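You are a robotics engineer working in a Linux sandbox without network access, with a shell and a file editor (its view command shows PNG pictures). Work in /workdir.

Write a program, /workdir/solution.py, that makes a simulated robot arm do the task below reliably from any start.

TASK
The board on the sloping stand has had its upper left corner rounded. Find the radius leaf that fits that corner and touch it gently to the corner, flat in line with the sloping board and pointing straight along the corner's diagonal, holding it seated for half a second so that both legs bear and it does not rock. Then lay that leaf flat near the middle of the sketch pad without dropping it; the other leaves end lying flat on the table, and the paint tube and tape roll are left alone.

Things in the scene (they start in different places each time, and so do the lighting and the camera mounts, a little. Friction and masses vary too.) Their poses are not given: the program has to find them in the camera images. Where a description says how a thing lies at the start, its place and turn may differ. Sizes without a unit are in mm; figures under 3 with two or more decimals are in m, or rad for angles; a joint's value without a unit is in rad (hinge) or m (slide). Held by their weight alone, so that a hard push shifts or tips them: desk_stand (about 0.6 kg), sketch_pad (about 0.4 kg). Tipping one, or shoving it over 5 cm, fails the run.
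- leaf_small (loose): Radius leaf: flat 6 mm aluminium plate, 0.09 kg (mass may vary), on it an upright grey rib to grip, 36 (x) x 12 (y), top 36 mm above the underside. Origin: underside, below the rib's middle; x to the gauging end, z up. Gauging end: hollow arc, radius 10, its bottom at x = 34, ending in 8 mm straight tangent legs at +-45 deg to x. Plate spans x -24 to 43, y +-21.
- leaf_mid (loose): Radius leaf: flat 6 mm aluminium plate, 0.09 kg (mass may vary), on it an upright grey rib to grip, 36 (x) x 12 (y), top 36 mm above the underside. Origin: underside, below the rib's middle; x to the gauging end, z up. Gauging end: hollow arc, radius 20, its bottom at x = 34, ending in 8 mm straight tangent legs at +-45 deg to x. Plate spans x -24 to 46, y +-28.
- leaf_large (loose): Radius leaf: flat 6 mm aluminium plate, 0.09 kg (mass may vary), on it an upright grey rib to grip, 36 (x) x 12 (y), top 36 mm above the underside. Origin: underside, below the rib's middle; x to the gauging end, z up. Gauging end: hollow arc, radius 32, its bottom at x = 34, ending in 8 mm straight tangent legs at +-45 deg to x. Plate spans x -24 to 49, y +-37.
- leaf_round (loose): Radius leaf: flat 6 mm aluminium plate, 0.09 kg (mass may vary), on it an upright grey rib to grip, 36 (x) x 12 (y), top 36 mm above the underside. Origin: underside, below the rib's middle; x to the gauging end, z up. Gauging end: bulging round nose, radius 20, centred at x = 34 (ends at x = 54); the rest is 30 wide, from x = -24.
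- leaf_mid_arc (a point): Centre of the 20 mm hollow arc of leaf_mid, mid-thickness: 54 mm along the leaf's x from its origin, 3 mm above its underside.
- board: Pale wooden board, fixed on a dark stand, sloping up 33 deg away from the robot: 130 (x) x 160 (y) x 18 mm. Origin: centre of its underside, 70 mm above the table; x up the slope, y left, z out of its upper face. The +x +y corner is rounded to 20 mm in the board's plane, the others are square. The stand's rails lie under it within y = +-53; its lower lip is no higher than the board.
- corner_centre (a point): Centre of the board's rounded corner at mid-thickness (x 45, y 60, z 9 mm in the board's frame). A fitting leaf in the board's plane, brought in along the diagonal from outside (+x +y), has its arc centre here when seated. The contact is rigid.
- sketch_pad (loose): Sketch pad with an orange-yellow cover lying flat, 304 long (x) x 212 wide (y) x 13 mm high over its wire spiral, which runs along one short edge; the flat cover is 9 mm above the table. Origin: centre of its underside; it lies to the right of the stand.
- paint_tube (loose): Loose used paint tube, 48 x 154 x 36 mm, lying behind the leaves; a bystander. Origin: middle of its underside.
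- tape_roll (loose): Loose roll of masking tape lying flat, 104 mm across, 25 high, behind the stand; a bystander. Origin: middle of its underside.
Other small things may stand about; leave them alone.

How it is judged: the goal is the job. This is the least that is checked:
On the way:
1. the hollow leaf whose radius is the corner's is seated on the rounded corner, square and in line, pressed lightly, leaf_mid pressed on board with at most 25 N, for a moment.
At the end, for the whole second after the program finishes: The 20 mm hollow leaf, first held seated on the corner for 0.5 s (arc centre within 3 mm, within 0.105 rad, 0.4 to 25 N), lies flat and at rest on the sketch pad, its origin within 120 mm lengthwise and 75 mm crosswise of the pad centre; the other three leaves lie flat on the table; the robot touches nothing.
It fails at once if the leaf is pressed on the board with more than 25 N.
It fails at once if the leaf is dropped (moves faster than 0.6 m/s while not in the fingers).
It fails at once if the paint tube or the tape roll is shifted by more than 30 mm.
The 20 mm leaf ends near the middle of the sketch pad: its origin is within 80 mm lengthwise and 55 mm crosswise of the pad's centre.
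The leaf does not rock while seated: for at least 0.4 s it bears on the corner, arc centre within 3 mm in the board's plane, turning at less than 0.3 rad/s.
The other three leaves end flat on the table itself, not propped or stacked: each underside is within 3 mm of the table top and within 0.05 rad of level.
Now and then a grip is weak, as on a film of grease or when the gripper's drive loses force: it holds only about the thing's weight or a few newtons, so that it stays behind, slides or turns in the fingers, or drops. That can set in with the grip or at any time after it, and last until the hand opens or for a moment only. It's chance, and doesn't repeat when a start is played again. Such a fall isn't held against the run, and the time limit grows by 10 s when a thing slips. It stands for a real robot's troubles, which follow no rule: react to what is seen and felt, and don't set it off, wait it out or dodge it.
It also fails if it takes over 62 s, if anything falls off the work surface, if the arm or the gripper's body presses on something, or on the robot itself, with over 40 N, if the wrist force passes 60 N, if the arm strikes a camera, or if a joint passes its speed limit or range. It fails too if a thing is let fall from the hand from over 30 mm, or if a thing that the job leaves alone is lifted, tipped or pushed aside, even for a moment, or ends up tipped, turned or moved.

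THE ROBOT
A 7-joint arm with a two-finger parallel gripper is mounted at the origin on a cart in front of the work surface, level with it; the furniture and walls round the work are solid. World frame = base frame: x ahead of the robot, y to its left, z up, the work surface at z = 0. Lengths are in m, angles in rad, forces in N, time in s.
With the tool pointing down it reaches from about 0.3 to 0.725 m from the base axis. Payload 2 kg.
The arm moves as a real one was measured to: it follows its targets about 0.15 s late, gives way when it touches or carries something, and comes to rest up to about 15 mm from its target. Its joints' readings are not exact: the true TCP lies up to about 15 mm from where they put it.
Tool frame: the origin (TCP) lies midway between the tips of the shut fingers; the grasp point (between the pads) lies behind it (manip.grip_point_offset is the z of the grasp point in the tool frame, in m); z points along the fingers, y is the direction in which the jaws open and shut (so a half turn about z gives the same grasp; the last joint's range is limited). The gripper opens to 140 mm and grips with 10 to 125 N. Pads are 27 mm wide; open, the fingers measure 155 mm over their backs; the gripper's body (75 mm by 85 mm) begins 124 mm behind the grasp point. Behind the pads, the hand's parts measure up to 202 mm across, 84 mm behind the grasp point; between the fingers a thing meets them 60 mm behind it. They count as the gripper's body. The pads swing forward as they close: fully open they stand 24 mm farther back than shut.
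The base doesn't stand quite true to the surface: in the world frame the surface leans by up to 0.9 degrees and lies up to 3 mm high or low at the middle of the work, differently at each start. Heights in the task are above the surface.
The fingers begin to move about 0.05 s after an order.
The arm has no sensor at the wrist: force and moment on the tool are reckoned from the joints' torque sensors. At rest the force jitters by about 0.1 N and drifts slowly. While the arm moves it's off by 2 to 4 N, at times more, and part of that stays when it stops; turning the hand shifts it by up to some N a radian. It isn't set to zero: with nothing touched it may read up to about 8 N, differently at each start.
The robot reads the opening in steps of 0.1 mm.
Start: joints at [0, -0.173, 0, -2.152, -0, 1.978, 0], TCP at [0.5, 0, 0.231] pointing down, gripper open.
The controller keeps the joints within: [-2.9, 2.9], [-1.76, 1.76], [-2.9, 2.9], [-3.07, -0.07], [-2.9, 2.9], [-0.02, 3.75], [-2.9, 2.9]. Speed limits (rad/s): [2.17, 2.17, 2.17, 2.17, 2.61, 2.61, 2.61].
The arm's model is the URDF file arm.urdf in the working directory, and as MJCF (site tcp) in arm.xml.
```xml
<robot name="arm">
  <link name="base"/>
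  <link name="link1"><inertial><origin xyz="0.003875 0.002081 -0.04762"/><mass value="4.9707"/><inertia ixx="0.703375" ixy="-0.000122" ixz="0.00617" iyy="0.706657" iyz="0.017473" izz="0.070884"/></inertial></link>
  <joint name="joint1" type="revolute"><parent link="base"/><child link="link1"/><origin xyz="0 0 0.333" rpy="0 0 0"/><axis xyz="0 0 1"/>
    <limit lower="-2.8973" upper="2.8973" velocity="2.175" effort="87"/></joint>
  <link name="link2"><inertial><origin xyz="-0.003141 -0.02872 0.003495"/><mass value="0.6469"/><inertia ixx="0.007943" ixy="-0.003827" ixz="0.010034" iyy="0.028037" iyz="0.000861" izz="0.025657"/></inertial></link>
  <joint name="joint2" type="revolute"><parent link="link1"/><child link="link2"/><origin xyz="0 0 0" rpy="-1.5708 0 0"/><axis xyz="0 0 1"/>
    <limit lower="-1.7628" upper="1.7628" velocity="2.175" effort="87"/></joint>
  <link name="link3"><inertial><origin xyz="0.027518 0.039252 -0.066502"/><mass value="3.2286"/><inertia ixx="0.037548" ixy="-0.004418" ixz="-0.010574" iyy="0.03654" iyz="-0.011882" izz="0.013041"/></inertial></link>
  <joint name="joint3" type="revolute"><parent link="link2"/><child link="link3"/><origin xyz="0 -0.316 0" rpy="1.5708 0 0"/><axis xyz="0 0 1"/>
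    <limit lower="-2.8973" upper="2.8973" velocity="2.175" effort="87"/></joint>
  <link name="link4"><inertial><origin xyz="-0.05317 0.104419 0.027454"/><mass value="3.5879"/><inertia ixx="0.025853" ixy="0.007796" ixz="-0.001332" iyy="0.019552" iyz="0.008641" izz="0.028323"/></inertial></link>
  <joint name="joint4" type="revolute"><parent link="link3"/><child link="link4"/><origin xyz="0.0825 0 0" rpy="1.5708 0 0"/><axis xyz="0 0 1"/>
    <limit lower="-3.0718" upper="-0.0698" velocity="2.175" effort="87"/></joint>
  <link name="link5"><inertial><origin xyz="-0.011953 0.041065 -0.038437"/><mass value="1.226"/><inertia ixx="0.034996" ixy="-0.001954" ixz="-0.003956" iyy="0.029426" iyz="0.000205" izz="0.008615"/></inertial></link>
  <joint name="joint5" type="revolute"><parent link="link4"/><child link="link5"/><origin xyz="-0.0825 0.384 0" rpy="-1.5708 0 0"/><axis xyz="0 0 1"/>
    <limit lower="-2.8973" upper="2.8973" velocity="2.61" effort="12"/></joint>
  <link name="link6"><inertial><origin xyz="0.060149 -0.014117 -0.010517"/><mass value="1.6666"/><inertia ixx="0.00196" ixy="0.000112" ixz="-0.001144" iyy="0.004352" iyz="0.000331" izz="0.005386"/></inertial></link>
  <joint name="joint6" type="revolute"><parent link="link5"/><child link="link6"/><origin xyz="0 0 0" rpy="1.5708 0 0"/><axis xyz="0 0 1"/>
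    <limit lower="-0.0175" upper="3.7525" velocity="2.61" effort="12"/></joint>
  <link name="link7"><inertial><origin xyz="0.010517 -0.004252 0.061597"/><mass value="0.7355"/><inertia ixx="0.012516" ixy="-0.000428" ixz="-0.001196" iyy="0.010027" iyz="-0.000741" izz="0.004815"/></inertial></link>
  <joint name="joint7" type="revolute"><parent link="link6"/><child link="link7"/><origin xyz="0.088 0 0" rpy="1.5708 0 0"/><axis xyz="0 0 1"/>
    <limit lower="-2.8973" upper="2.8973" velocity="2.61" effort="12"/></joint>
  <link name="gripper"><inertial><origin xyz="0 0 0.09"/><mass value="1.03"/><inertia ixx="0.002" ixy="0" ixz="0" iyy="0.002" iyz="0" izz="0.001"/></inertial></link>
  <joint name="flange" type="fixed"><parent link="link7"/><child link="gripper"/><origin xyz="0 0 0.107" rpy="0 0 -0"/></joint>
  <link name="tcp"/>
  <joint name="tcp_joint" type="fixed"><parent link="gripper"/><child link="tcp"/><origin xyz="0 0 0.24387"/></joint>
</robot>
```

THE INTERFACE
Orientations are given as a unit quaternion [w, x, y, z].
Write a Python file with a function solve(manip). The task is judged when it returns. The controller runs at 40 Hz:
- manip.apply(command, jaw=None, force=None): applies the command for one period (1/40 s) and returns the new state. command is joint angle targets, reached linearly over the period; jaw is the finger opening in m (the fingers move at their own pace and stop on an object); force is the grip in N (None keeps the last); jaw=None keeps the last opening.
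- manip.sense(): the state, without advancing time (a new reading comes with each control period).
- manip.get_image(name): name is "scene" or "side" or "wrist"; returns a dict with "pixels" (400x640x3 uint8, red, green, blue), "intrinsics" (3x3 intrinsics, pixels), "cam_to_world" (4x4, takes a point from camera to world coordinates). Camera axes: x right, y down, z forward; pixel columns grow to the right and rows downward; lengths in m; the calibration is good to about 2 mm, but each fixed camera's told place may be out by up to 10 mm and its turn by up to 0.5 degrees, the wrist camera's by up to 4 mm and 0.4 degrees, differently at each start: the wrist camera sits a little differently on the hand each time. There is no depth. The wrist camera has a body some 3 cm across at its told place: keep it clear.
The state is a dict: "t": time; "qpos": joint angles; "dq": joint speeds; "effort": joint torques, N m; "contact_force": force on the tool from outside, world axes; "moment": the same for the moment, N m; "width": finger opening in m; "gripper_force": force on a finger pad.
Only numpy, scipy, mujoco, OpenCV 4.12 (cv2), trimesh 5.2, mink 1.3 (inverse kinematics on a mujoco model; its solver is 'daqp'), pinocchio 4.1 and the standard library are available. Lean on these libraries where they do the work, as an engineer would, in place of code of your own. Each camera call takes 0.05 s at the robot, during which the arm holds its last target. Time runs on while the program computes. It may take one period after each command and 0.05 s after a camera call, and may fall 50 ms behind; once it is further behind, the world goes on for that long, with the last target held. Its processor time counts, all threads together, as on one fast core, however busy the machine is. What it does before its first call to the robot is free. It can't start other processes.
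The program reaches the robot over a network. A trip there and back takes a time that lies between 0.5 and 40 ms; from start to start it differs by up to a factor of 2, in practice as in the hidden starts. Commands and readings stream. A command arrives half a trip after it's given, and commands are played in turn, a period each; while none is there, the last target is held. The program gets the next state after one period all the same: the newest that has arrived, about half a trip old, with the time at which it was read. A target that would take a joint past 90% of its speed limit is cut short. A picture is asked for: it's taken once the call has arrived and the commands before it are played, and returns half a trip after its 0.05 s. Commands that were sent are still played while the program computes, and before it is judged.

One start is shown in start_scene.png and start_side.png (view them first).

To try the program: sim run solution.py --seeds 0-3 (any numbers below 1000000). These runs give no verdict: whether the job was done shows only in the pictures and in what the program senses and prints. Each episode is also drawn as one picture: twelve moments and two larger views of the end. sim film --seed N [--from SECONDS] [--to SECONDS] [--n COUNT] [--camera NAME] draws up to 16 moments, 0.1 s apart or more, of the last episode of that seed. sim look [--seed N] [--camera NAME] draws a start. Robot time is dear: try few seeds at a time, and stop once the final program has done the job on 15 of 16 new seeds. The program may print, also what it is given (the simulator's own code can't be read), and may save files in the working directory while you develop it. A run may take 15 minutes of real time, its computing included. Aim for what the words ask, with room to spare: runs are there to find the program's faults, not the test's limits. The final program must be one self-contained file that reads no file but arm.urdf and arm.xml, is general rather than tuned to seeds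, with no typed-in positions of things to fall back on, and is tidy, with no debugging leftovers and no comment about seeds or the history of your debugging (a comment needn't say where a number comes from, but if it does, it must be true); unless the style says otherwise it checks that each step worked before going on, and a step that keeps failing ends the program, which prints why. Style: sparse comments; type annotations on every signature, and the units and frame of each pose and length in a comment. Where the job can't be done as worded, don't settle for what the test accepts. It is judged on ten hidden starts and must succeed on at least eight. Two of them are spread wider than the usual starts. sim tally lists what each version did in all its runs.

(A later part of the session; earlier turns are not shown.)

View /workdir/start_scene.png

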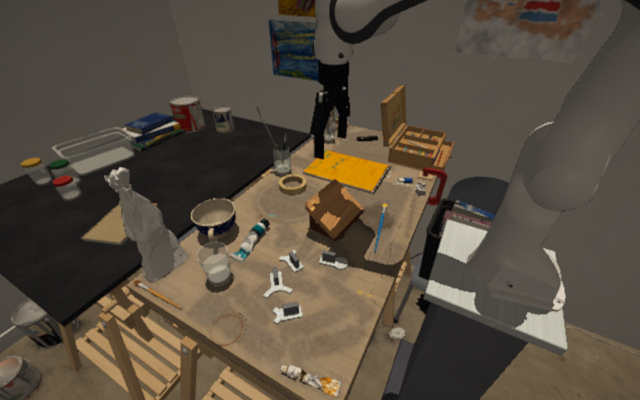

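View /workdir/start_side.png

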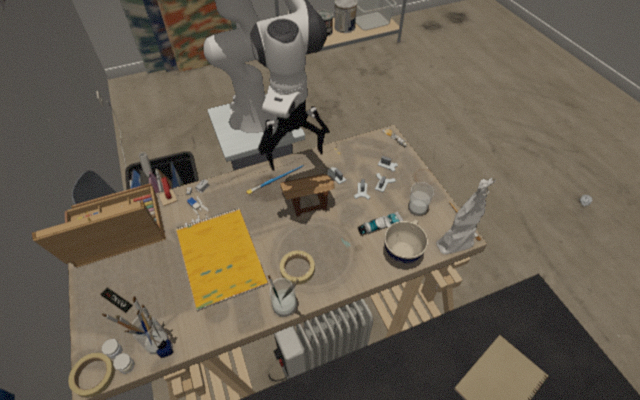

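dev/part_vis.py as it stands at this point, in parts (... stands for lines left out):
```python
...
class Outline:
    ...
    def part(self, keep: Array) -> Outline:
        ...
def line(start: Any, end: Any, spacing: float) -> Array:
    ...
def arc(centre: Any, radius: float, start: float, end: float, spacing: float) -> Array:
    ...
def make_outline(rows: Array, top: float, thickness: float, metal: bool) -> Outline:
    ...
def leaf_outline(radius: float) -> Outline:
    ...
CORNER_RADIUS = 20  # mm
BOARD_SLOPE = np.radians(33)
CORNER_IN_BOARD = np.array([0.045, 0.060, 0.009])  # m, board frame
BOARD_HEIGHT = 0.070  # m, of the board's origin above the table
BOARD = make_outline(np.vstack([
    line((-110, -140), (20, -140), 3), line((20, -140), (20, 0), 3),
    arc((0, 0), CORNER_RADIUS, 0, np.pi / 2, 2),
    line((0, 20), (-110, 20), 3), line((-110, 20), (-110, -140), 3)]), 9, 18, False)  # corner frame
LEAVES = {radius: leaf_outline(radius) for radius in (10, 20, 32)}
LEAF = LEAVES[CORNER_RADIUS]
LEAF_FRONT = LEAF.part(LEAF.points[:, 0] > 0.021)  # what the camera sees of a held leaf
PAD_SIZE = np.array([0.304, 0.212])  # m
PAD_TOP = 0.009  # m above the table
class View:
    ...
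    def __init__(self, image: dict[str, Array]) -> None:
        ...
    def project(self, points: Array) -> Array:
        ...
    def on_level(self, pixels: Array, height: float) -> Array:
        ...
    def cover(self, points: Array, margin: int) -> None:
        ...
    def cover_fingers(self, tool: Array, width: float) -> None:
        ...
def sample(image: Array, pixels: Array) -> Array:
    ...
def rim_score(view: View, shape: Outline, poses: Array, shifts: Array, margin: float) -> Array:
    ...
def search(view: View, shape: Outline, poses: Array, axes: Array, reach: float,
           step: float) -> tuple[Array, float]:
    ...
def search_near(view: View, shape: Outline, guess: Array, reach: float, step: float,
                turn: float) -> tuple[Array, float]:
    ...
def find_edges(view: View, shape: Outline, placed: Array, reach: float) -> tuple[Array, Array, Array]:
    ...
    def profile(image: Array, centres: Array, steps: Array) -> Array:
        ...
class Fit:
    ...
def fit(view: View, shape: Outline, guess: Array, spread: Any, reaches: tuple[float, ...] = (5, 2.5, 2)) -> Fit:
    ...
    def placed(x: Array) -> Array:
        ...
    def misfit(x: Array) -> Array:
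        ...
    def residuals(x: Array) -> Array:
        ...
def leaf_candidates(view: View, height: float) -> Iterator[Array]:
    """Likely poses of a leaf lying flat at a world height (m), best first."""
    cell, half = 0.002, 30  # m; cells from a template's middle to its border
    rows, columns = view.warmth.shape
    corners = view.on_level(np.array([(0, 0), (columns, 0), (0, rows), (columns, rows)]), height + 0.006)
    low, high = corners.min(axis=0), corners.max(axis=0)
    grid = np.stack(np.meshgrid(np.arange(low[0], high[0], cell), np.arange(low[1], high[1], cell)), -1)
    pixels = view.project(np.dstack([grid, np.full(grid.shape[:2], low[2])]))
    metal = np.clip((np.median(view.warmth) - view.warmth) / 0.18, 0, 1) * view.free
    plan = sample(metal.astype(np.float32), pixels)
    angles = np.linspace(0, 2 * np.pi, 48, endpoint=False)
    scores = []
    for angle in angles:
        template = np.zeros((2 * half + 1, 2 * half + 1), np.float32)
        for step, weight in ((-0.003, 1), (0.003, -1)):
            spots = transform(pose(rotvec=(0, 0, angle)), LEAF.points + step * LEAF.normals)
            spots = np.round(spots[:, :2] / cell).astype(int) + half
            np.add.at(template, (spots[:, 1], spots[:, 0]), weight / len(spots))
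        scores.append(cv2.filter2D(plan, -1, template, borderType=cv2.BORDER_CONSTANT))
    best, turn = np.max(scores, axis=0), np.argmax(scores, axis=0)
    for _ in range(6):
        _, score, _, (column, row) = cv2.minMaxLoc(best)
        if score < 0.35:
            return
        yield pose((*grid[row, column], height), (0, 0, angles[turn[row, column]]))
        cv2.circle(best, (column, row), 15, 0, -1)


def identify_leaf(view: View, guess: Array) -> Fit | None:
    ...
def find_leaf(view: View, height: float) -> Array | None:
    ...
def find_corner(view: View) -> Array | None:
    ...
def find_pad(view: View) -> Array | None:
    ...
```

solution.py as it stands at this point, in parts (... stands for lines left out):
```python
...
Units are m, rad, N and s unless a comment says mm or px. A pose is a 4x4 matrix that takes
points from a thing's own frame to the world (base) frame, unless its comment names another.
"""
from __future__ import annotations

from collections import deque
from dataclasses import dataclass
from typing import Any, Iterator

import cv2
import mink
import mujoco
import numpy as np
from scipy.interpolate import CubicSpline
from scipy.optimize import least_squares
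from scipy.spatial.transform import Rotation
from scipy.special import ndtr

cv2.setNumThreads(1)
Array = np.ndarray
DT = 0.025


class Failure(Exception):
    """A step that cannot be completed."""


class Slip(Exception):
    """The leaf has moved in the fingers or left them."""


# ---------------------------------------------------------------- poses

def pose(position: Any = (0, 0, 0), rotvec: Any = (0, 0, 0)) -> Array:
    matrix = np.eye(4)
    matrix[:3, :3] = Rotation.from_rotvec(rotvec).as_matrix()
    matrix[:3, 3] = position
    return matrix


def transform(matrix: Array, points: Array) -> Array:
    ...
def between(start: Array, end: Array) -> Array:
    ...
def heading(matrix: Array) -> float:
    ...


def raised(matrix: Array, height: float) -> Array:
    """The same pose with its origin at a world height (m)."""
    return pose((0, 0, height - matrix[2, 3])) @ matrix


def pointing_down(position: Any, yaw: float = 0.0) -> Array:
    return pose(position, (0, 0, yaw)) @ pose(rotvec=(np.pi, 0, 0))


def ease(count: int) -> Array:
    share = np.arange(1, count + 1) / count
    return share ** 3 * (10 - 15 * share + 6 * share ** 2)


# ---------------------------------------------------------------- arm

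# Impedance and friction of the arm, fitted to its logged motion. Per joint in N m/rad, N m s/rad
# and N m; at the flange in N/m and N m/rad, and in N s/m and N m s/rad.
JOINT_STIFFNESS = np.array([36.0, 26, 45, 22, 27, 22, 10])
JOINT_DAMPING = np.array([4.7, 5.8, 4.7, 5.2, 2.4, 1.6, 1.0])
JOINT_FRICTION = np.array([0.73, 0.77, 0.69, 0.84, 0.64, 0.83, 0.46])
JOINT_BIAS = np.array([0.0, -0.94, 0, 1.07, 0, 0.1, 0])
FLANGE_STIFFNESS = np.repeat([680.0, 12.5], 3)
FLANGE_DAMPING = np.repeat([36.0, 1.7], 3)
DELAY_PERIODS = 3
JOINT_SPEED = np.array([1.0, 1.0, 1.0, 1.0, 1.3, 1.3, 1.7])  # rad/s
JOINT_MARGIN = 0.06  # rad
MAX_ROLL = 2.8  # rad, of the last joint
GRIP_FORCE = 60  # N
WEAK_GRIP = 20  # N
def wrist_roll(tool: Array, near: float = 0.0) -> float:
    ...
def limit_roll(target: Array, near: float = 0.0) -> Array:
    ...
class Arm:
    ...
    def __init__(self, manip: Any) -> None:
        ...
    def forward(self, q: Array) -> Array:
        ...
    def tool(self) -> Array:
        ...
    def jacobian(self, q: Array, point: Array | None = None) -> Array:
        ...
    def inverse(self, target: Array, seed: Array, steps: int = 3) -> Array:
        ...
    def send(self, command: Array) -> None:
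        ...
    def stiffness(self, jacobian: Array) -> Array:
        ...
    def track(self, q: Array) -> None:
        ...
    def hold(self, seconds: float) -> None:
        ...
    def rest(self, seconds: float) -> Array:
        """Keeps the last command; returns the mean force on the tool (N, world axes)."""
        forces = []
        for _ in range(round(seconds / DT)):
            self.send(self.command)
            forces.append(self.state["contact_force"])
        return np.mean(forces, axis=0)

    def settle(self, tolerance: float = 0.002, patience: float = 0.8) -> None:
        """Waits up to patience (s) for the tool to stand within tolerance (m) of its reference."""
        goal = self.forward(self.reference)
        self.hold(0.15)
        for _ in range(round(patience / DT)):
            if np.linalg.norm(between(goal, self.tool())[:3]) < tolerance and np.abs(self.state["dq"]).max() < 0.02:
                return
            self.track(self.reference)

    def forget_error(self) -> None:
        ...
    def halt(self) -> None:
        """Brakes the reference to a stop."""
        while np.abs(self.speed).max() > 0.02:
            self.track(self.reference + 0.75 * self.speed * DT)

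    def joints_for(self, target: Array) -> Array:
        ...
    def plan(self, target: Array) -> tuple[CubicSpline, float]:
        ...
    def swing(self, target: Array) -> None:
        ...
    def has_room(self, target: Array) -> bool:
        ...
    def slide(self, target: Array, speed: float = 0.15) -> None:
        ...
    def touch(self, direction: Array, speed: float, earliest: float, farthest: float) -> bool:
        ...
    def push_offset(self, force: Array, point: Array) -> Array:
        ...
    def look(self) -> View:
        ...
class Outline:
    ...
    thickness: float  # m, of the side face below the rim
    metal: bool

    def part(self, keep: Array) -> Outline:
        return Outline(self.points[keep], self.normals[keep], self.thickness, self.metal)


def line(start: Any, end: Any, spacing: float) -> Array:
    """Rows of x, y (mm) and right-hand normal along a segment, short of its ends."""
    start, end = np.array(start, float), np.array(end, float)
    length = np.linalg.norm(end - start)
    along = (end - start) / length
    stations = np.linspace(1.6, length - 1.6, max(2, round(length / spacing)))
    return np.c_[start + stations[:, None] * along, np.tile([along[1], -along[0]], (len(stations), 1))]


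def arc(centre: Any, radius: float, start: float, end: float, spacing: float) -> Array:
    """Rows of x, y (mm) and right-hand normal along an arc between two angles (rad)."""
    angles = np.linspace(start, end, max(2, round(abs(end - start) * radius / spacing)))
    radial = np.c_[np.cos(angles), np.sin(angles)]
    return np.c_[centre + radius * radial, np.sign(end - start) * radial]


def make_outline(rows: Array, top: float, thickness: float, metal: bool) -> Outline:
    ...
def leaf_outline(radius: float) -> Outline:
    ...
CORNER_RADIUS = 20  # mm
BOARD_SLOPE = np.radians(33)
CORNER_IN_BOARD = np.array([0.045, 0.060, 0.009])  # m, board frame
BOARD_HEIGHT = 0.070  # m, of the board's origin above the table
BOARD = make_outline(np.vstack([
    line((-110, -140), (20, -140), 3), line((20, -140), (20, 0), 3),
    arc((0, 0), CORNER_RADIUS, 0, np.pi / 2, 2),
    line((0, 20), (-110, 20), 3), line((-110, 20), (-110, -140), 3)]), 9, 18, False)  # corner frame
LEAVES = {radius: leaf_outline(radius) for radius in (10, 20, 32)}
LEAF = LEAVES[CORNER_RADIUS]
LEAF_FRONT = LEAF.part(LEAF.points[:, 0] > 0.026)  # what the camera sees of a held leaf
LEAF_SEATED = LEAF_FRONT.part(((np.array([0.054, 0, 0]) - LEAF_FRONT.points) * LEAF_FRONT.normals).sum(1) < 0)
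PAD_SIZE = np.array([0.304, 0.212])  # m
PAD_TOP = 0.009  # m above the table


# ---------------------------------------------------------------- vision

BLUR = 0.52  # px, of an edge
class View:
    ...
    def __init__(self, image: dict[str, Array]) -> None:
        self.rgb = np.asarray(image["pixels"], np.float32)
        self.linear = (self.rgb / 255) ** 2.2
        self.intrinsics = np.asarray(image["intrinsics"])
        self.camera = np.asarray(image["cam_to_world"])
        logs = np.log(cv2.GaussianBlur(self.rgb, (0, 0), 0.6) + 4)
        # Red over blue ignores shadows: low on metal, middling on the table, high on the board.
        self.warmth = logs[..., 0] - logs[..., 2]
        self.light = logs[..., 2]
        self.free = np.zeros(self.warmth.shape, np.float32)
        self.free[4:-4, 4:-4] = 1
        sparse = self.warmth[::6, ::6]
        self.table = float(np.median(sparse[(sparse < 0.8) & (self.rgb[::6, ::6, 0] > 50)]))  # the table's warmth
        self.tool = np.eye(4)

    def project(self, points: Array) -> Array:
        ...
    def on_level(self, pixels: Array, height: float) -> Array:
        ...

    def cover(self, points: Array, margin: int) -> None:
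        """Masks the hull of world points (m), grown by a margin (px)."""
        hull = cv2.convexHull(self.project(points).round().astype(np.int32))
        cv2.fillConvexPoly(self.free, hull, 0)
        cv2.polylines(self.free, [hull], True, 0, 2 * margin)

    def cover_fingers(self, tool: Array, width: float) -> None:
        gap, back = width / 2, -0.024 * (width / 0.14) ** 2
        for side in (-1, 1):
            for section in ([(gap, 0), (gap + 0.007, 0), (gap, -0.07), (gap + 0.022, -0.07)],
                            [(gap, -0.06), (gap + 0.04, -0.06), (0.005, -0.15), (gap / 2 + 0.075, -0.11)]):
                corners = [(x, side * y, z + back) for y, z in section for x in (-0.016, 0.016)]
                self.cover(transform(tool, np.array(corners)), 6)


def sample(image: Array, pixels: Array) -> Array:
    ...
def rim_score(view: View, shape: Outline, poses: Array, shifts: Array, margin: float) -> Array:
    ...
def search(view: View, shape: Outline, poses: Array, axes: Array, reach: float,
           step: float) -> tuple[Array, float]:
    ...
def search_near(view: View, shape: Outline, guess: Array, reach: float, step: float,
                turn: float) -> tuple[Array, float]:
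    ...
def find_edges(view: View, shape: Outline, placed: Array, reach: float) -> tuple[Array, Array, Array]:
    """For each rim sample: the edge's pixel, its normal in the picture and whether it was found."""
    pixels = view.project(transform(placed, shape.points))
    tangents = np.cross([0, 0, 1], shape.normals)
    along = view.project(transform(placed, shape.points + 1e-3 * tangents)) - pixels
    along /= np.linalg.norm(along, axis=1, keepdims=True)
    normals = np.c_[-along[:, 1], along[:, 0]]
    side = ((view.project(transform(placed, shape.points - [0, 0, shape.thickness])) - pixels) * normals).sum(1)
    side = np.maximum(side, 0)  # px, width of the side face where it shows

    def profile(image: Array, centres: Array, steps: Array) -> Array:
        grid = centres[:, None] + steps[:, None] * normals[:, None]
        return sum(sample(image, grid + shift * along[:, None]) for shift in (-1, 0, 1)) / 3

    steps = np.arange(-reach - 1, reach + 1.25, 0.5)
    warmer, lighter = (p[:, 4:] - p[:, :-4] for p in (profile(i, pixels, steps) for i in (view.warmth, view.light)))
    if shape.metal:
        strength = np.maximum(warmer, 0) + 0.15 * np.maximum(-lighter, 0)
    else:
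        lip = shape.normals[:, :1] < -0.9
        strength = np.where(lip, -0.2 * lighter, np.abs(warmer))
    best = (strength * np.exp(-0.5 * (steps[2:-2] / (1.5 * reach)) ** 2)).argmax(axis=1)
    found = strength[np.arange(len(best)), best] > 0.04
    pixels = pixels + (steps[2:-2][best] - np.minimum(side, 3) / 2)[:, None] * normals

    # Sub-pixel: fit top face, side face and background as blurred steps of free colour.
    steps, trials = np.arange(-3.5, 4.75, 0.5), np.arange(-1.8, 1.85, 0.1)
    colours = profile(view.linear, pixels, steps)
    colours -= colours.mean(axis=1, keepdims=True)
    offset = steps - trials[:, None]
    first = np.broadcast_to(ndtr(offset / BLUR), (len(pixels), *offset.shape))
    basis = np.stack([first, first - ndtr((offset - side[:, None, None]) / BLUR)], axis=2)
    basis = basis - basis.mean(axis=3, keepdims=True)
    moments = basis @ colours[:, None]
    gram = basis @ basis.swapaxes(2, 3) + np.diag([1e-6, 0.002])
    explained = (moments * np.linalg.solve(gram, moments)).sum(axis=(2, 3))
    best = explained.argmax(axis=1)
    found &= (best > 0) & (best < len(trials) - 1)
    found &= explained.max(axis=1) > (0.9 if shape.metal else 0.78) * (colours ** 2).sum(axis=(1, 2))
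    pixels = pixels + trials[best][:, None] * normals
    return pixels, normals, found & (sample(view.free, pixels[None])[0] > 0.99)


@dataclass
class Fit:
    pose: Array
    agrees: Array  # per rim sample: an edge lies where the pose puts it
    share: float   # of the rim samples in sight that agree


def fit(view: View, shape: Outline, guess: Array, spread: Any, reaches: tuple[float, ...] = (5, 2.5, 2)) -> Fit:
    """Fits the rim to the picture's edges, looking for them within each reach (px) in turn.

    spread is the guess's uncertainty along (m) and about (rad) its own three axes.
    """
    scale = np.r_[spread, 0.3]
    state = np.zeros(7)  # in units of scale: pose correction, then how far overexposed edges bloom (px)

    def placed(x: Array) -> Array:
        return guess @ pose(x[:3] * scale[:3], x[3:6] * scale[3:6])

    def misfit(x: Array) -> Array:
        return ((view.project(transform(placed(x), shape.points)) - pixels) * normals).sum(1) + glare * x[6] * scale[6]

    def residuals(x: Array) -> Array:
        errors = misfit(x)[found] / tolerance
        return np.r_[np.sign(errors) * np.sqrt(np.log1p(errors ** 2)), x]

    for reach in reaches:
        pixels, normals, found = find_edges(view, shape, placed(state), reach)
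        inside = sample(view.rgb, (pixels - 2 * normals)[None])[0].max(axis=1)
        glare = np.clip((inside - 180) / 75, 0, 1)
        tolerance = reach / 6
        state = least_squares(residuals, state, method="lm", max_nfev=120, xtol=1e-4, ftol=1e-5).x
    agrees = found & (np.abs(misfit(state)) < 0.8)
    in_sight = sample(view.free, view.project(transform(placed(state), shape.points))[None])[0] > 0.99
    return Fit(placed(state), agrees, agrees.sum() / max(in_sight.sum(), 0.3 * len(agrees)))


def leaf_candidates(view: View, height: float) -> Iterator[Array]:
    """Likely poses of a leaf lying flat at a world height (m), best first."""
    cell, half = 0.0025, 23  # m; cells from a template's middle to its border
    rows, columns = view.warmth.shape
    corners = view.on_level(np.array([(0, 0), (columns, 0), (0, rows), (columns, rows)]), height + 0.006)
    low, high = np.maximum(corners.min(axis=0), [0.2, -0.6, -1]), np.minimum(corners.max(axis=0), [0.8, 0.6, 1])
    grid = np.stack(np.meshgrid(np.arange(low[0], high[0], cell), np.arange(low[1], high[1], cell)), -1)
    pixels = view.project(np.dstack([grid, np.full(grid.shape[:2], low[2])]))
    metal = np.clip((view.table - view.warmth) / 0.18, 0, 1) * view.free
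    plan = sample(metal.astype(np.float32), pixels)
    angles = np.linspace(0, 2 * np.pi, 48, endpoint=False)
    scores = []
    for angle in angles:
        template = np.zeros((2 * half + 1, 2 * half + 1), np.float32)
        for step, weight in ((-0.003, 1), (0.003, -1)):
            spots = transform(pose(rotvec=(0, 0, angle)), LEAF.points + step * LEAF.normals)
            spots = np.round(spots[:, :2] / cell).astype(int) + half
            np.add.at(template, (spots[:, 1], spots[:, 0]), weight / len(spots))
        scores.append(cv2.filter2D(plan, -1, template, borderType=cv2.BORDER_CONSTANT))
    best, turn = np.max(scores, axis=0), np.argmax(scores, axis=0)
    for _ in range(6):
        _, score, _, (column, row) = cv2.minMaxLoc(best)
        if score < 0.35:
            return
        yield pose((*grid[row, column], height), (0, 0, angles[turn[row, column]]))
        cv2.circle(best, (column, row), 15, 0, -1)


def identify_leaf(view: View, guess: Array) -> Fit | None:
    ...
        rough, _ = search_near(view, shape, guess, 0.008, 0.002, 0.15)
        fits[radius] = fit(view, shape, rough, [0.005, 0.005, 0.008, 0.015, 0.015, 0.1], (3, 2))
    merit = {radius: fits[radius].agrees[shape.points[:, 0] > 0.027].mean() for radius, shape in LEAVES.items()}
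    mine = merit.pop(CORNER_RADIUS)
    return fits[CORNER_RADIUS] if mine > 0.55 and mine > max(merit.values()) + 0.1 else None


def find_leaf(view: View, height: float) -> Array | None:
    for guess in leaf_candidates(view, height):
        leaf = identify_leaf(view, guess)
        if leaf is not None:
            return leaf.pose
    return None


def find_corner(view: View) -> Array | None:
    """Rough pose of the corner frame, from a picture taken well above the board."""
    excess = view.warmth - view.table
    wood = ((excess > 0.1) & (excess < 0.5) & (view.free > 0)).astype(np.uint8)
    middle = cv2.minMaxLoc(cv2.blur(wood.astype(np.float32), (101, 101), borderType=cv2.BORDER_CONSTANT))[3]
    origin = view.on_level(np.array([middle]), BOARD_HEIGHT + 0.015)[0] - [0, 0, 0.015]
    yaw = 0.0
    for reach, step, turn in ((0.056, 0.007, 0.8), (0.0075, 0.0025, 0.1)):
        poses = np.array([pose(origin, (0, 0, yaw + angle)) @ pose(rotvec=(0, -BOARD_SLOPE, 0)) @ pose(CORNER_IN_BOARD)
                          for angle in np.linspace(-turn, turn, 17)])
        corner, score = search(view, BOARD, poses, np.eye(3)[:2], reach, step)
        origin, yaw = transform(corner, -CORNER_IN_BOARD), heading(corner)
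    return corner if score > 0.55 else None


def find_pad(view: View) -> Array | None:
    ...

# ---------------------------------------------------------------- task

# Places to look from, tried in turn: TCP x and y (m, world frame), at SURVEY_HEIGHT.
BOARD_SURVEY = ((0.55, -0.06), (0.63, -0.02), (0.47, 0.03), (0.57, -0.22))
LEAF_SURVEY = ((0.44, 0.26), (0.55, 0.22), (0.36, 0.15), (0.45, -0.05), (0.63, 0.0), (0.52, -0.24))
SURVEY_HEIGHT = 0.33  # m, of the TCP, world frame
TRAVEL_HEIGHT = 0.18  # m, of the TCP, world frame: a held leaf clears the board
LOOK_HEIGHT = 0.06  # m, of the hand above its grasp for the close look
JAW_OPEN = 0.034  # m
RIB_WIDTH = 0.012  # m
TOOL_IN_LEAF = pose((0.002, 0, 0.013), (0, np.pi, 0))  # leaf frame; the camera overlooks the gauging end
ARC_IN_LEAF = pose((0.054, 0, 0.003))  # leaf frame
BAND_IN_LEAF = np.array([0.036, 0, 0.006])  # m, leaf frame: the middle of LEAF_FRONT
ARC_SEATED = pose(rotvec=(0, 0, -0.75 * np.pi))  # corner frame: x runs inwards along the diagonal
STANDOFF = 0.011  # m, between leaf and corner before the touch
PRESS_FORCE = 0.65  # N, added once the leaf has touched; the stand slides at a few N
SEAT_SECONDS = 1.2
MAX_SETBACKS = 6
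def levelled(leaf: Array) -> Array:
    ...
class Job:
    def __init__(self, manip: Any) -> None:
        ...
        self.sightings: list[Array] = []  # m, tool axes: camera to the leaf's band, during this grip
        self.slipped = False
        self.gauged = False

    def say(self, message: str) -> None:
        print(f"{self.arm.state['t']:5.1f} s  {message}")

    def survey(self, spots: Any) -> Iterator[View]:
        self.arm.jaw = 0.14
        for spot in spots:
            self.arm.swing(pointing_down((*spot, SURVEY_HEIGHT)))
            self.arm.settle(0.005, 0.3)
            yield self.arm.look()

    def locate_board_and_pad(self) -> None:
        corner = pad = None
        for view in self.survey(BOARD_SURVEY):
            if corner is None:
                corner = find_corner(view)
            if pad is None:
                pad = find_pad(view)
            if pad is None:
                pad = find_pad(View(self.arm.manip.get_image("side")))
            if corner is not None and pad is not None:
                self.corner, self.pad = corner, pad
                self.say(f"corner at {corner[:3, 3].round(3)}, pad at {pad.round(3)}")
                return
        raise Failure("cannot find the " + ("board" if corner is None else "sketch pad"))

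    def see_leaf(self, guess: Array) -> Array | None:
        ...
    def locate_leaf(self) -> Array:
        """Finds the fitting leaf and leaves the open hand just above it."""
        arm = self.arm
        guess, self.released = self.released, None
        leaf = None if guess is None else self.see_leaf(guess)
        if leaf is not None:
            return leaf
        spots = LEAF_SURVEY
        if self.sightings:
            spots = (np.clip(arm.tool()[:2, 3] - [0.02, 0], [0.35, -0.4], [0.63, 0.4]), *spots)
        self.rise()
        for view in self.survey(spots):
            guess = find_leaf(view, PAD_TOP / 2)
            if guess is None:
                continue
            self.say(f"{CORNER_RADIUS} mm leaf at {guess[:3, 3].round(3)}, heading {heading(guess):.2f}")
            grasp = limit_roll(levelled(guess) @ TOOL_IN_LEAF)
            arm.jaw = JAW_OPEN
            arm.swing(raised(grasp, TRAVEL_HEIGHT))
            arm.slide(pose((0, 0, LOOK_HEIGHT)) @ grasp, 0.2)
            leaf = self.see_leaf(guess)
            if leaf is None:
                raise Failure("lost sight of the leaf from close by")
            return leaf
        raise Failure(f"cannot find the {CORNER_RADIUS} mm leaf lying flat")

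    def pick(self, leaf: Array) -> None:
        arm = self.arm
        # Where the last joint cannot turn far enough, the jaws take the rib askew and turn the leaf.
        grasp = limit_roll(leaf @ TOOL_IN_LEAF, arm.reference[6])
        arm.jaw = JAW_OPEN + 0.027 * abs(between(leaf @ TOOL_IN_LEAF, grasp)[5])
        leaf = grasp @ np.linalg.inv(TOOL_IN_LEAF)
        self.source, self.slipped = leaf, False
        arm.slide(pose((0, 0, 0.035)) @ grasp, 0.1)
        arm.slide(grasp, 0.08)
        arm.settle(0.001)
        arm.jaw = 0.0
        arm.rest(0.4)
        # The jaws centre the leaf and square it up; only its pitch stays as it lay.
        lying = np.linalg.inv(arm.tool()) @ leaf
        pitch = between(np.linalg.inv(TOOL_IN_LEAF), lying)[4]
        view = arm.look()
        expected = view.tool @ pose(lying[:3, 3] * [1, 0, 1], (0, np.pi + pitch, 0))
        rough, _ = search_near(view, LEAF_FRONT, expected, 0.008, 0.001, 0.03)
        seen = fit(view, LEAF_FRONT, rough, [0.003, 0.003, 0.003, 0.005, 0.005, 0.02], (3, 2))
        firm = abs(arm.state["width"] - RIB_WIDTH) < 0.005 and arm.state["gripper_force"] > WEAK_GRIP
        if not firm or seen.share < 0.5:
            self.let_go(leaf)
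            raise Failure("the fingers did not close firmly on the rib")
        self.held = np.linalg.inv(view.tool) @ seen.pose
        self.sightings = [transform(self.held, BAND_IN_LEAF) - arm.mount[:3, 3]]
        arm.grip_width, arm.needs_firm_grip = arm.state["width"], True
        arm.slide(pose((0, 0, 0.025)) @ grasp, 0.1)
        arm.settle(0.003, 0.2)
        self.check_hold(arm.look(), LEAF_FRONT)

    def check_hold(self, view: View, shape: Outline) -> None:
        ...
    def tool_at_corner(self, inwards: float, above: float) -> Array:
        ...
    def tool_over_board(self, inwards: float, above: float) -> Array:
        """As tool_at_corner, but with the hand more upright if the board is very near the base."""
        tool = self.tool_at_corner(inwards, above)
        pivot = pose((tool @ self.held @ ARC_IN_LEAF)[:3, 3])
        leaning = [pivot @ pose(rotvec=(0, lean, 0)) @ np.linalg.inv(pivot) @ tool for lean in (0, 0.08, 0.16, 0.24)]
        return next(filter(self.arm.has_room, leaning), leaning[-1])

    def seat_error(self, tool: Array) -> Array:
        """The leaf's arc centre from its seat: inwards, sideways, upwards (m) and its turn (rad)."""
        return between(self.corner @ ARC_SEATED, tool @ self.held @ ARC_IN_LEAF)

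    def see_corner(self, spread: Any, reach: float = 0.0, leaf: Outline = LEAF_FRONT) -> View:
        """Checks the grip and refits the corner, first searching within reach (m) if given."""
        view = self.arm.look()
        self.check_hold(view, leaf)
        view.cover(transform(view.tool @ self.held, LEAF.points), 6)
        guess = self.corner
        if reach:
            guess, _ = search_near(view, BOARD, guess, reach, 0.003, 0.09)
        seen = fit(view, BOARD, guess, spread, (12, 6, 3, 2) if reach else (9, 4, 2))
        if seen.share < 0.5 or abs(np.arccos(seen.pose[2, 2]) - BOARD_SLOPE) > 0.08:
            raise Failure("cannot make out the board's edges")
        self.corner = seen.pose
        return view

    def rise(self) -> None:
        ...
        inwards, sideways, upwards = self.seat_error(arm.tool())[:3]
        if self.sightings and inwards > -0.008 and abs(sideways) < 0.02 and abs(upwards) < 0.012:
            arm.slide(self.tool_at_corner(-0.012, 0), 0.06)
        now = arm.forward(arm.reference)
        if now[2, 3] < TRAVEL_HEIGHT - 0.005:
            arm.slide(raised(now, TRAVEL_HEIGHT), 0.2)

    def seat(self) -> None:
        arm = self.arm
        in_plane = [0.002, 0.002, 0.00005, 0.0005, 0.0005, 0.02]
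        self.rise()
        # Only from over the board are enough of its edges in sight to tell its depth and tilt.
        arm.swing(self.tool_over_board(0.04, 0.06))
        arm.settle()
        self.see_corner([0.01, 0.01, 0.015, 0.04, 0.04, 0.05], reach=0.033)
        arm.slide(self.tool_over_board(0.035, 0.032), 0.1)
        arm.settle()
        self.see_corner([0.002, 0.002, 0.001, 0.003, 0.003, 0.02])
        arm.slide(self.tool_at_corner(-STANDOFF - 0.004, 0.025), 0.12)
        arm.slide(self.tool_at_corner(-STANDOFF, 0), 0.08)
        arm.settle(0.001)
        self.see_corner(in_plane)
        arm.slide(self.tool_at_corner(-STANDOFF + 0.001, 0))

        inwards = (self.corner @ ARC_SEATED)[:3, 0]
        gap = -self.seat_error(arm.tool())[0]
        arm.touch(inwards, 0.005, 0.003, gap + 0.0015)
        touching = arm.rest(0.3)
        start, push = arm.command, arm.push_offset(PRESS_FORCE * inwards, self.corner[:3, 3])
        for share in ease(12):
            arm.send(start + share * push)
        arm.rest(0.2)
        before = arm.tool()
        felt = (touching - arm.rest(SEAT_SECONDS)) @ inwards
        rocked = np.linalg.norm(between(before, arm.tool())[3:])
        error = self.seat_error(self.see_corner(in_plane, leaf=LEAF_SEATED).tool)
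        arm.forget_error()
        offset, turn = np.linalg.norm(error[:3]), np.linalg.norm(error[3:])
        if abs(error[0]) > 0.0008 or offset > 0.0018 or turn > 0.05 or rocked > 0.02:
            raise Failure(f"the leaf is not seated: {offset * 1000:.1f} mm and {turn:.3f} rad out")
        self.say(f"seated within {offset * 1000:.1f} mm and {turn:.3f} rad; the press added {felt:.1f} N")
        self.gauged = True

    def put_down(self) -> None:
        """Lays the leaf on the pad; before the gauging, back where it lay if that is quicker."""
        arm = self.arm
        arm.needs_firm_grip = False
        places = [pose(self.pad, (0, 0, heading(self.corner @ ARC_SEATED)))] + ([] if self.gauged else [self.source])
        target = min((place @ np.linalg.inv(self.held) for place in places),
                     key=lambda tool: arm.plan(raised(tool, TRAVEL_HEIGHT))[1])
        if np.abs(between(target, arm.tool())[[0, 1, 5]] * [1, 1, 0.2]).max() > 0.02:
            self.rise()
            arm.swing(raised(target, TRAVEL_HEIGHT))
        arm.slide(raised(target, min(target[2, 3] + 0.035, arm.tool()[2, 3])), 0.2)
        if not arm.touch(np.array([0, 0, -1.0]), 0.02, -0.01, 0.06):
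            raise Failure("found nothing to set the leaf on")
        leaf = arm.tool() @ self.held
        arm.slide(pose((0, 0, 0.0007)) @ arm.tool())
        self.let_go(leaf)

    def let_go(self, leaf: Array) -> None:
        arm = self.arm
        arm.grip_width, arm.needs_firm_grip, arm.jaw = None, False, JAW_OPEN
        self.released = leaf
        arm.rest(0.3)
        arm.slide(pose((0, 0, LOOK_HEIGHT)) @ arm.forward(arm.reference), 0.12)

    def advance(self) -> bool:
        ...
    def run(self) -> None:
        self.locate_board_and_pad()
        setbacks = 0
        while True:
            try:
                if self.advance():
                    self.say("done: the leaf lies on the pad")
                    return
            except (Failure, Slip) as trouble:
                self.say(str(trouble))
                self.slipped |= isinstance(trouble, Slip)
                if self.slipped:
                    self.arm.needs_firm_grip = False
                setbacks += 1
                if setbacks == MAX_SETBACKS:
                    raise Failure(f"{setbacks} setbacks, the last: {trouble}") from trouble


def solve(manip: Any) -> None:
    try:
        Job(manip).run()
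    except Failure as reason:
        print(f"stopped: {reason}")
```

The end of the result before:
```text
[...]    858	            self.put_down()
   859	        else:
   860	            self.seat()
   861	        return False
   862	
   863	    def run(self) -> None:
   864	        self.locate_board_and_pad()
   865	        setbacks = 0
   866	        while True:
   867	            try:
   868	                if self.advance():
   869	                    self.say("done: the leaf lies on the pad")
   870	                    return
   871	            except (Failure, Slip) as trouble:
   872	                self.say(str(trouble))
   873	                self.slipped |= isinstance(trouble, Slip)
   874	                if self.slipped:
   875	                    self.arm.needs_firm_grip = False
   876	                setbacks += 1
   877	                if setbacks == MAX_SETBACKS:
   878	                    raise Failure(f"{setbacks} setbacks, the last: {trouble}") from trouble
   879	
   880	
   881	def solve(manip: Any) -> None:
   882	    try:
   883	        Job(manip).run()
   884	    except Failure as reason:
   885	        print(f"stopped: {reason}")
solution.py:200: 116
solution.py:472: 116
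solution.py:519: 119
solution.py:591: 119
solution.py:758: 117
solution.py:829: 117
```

```bash
cd /workdir; python - <<'E'
exec(open('dev/ed.py').read())
sub(('''class Failure(Exception):
    """A step that cannot be completed."""
''','''class Stop(Exception):
    """The job cannot go on."""


class Failure(Exception):
    """A step that did not work this time."""
'''),
("DT = 0.025\n","DT = 0.025  # s, control period\n"),
("from scipy.interpolate","from numpy.typing import ArrayLike\nfrom scipy.interpolate"),
("from typing import Any, Iterator","from typing import Any, Iterable, Iterator"),
("position: Any = (0, 0, 0), rotvec: Any","position: ArrayLike = (0, 0, 0), rotvec: ArrayLike"),
("position: Any, yaw: float = 0.0) -> Array:\n    return pose(position, (0, 0, yaw)) @ pose(rotvec=(np.pi, 0, 0))","position: ArrayLike) -> Array:\n    return pose(position, (np.pi, 0, 0))"),
("start: Any, end: Any","start: ArrayLike, end: ArrayLike"),("centre: Any","centre: ArrayLike"),
("def fit(view: View, shape: Outline, guess: Array, spread: Any, reaches","def fit(view: View, shape: Outline, guess: Array, spread: ArrayLike,\n        reaches"),
("self, spread: Any","self, spread: ArrayLike"),("spots: Any","spots: Iterable[ArrayLike]"),
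("def ease(count: int) -> Array:\n",'def ease(count: int) -> Array:\n    """Minimum-jerk shares of a move, one per control period."""\n'),
("JOINT_BIAS = np.array([0.0, -0.94, 0, 1.07, 0, 0.1, 0])","JOINT_BIAS = np.array([0.0, -0.94, 0, 1.07, 0, 0.1, 0])  # N m"),
("0.75 * self.speed","0.82 * self.speed"),
("TRAVEL_HEIGHT = 0.18 ","TRAVEL_HEIGHT = 0.195 "),
("            if np.linalg.norm(between(goal, self.tool())[:3]) < tolerance and np.abs","            near = np.linalg.norm(between(goal, self.tool())[:3]) < tolerance\n            if near and np.abs"),
("    warmer, lighter = (p[:, 4:] - p[:, :-4] for p in (profile(i, pixels, steps) for i in (view.warmth, view.light)))\n",
 "    warmth, light = profile(view.warmth, pixels, steps), profile(view.light, pixels, steps)\n    warmer, lighter = warmth[:, 4:] - warmth[:, :-4], light[:, 4:] - light[:, :-4]\n"),
("        return ((view.project(transform(placed(x), shape.points)) - pixels) * normals).sum(1) + glare","        rim = view.project(transform(placed(x), shape.points))\n        return ((rim - pixels) * normals).sum(1) + glare"),
("""    yaw = 0.0
    for reach""","""    yaw, sloped = 0.0, pose(rotvec=(0, -BOARD_SLOPE, 0)) @ pose(CORNER_IN_BOARD)
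    for reach"""),
(" @ pose(rotvec=(0, -BOARD_SLOPE, 0)) @ pose(CORNER_IN_BOARD)\n                          for angle"," @ sloped for angle"),
("        leaning = [pivot @ pose(rotvec=(0, lean, 0)) @ np.linalg.inv(pivot) @ tool for lean in (0, 0.08, 0.16, 0.24)]","        leaning = [pivot @ pose(rotvec=(0, lean, 0)) @ np.linalg.inv(pivot) @ tool\n                   for lean in (0, 0.08, 0.16, 0.24)]"),
("heading(self.corner @ ARC_SEATED)))] + ([] if self.gauged else [self.source])","heading(self.corner @ ARC_SEATED)))]\n        if not self.gauged:\n            places.append(self.source)"),
("LEAF_SEATED = LEAF_FRONT","# Once seated, the board hides the edges that face the arc's centre.\nLEAF_SEATED = LEAF_FRONT"),
("        self.tool = np.eye(4)\n","        self.tool = np.eye(4)  # tool pose when a wrist picture was taken\n"),
("width: float) -> None:\n        gap,",'width: float) -> None:\n        """Masks both fingers at an opening (m); the sections are y and z (m) in the tool frame."""\n        gap,'),
("height: float) -> Array | None:\n    for guess",'height: float) -> Array | None:\n    """Pose of the fitting leaf, lying flat at about a world height (m)."""\n    for guess'),
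("    low, high = np.maximum(corners.min(axis=0), [0.2, -0.6, -1]), np.minimum(corners.max(axis=0), [0.8, 0.6, 1])\n","    low, high = corners.min(axis=0), corners.max(axis=0)\n    low, high = np.maximum(low, [0.2, -0.6, -1]), np.minimum(high, [0.8, 0.6, 1])  # m, world frame: in reach\n"),
('raise Failure("cannot find the " +','raise Stop("cannot find the " +'),
('raise Failure(f"cannot find the {CORNER','raise Stop(f"cannot find the {CORNER'),
('raise Failure(f"{setbacks}','raise Stop(f"{setbacks}'),
("    except Failure as reason:","    except (Stop, Failure) as reason:"),
("""        touching = arm.rest(0.3)
""","""        arm.rest(0.3)
        # The force reading is too noisy for so light a press: it is set through the arm's stiffness.
"""),
("        felt = (touching - arm.rest(SEAT_SECONDS)) @ inwards\n","        arm.rest(SEAT_SECONDS)\n"),
("""f"seated within {offset * 1000:.1f} mm and {turn:.3f} rad; the press added {felt:.1f} N\"""","""f"held seated, seen {offset * 1000:.1f} mm and {turn:.3f} rad out\""""),
('''-> Array:
        """Keeps the last command; returns the mean force on the tool (N, world axes)."""
        forces = []
''','''-> None:
        """Keeps the last command, without feedback."""
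'''),
("""            forces.append(self.state["contact_force"])
        return np.mean(forces, axis=0)
""",""),
("    def pick(self, leaf: Array) -> None:\n",'    def pick(self, leaf: Array) -> None:\n        """Grips the leaf lying at this pose by its rib, lifts it and learns how it sits in the hand."""\n'),
("    def seat(self) -> None:\n",'    def seat(self) -> None:\n        """Brings the held leaf in along the diagonal and holds it lightly against the corner."""\n'),
("0.0005, 0.0005, 0.02]\n","0.0005, 0.0005, 0.02]  # m and rad, corner frame\n"),
("    def let_go(self, leaf: Array) -> None:\n",'    def let_go(self, leaf: Array) -> None:\n        """Opens the jaws round the leaf lying at this pose and rises to look at it."""\n'),
("        arm.slide(pose((0, 0, 0.0007)) @ arm.tool())\n","        arm.slide(pose((0, 0, 0.0007)) @ arm.tool())  # unloaded, the fingers do not drag the leaf\n"),
)
E
grep -n -i -e dev -e seed -e dbg solution.py; sim run solution.py --seeds 100-107 | grep -v drawn
```

```text
144:    def inverse(self, target: Array, seed: Array, steps: int = 3) -> Array:
145:        self.config.update(seed)
147:        self.posture_task.set_target(seed)
seed 100: ran (31.29 s, 1.43 s of it while the program computed)
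  peaks (forces smoothed over 0.04 s; joint_speed as a share of its limit): {'wrist_N': 4.33, 'joint_speed': 0.76}
  printed:
      1.2 s  corner at [ 0.615 -0.007  0.102], pad at [ 0.561 -0.279  0.009]
      3.0 s  20 mm leaf at [0.448 0.425 0.001], heading -1.38
      9.4 s  the fingers did not close firmly on the rib
     23.1 s  held seated, seen 1.2 mm and 0.005 rad out
     30.0 s  done: the leaf lies on the pad
seed 101: ran (30.24 s, 2.06 s of it while the program computed)
  peaks (forces smoothed over 0.04 s; joint_speed as a share of its limit): {'wrist_N': 4.54, 'joint_speed': 0.77}
  printed:
      1.6 s  corner at [0.582 0.036 0.102], pad at [ 0.571 -0.3    0.009]
      3.3 s  20 mm leaf at [0.509 0.154 0.009], heading -0.51
     21.4 s  held seated, seen 0.9 mm and 0.004 rad out
     28.9 s  done: the leaf lies on the pad
seed 102: ran (29.29 s, 1.89 s of it while the program computed)
  peaks (forces smoothed over 0.04 s; joint_speed as a share of its limit): {'wrist_N': 4.75, 'joint_speed': 0.52}
  printed:
      1.4 s  corner at [ 0.515 -0.001  0.102], pad at [ 0.536 -0.318  0.009]
      3.2 s  20 mm leaf at [0.573 0.203 0.004], heading 2.71
     19.9 s  held seated, seen 0.8 mm and 0.004 rad out
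     28.0 s  done: the leaf lies on the pad
seed 103: ran (30.91 s, 1.95 s of it while the program computed)
  peaks (forces smoothed over 0.04 s; joint_speed as a share of its limit): {'wrist_N': 7.36, 'joint_speed': 0.76}
  printed:
      1.4 s  corner at [ 0.525 -0.047  0.102], pad at [ 0.547 -0.321  0.009]
      3.1 s  20 mm leaf at [0.411 0.116 0.003], heading -0.12
     21.7 s  held seated, seen 0.9 mm and 0.005 rad out
     29.5 s  done: the leaf lies on the pad
seed 104: ran (35.45 s, 1.68 s of it while the program computed)
  peaks (forces smoothed over 0.04 s; joint_speed as a share of its limit): {'wrist_N': 5.71, 'joint_speed': 0.57}
  printed:
      1.0 s  corner at [0.64  0.037 0.102], pad at [ 0.577 -0.283  0.009]
      2.7 s  20 mm leaf at [0.497 0.268 0.011], heading 2.99
      9.3 s  the grip has given way
     27.0 s  held seated, seen 0.8 mm and 0.008 rad out
     34.1 s  done: the leaf lies on the pad
seed 105: ran (27.54 s, 1.08 s of it while the program computed)
  peaks (forces smoothed over 0.04 s; joint_speed as a share of its limit): {'wrist_N': 5.52, 'joint_speed': 0.52}
  printed:
      0.9 s  corner at [0.556 0.064 0.102], pad at [ 0.548 -0.342  0.009]
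      2.6 s  20 mm leaf at [0.496 0.242 0.005], heading 3.03
     18.6 s  held seated, seen 0.5 mm and 0.004 rad out
     26.2 s  done: the leaf lies on the pad
seed 106: ran (43.25 s, 2.38 s of it while the program computed)
  peaks (forces smoothed over 0.04 s; joint_speed as a share of its limit): {'wrist_N': 7.98, 'joint_speed': 0.79}
  printed:
      0.9 s  corner at [0.538 0.039 0.102], pad at [ 0.537 -0.344  0.009]
      2.5 s  20 mm leaf at [0.397 0.143 0.004], heading -1.81
     11.9 s  the grip has given way
     14.7 s  the leaf has left the fingers
     17.5 s  20 mm leaf at [0.393 0.148 0.006], heading -1.80
     33.9 s  held seated, seen 0.2 mm and 0.002 rad out
     42.0 s  done: the leaf lies on the pad
seed 107: ran (27.34 s, 1.36 s of it while the program computed)
  peaks (forces smoothed over 0.04 s; joint_speed as a share of its limit): {'wrist_N': 4.66, 'joint_speed': 0.77}
  printed:
      0.9 s  corner at [0.479 0.05  0.102], pad at [ 0.547 -0.225  0.009]
      2.6 s  20 mm leaf at [0.469 0.267 0.002], heading 2.47
     18.6 s  held seated, seen 0.5 mm and 0.004 rad out
     26.0 s  done: the leaf lies on the pad
8 run
```

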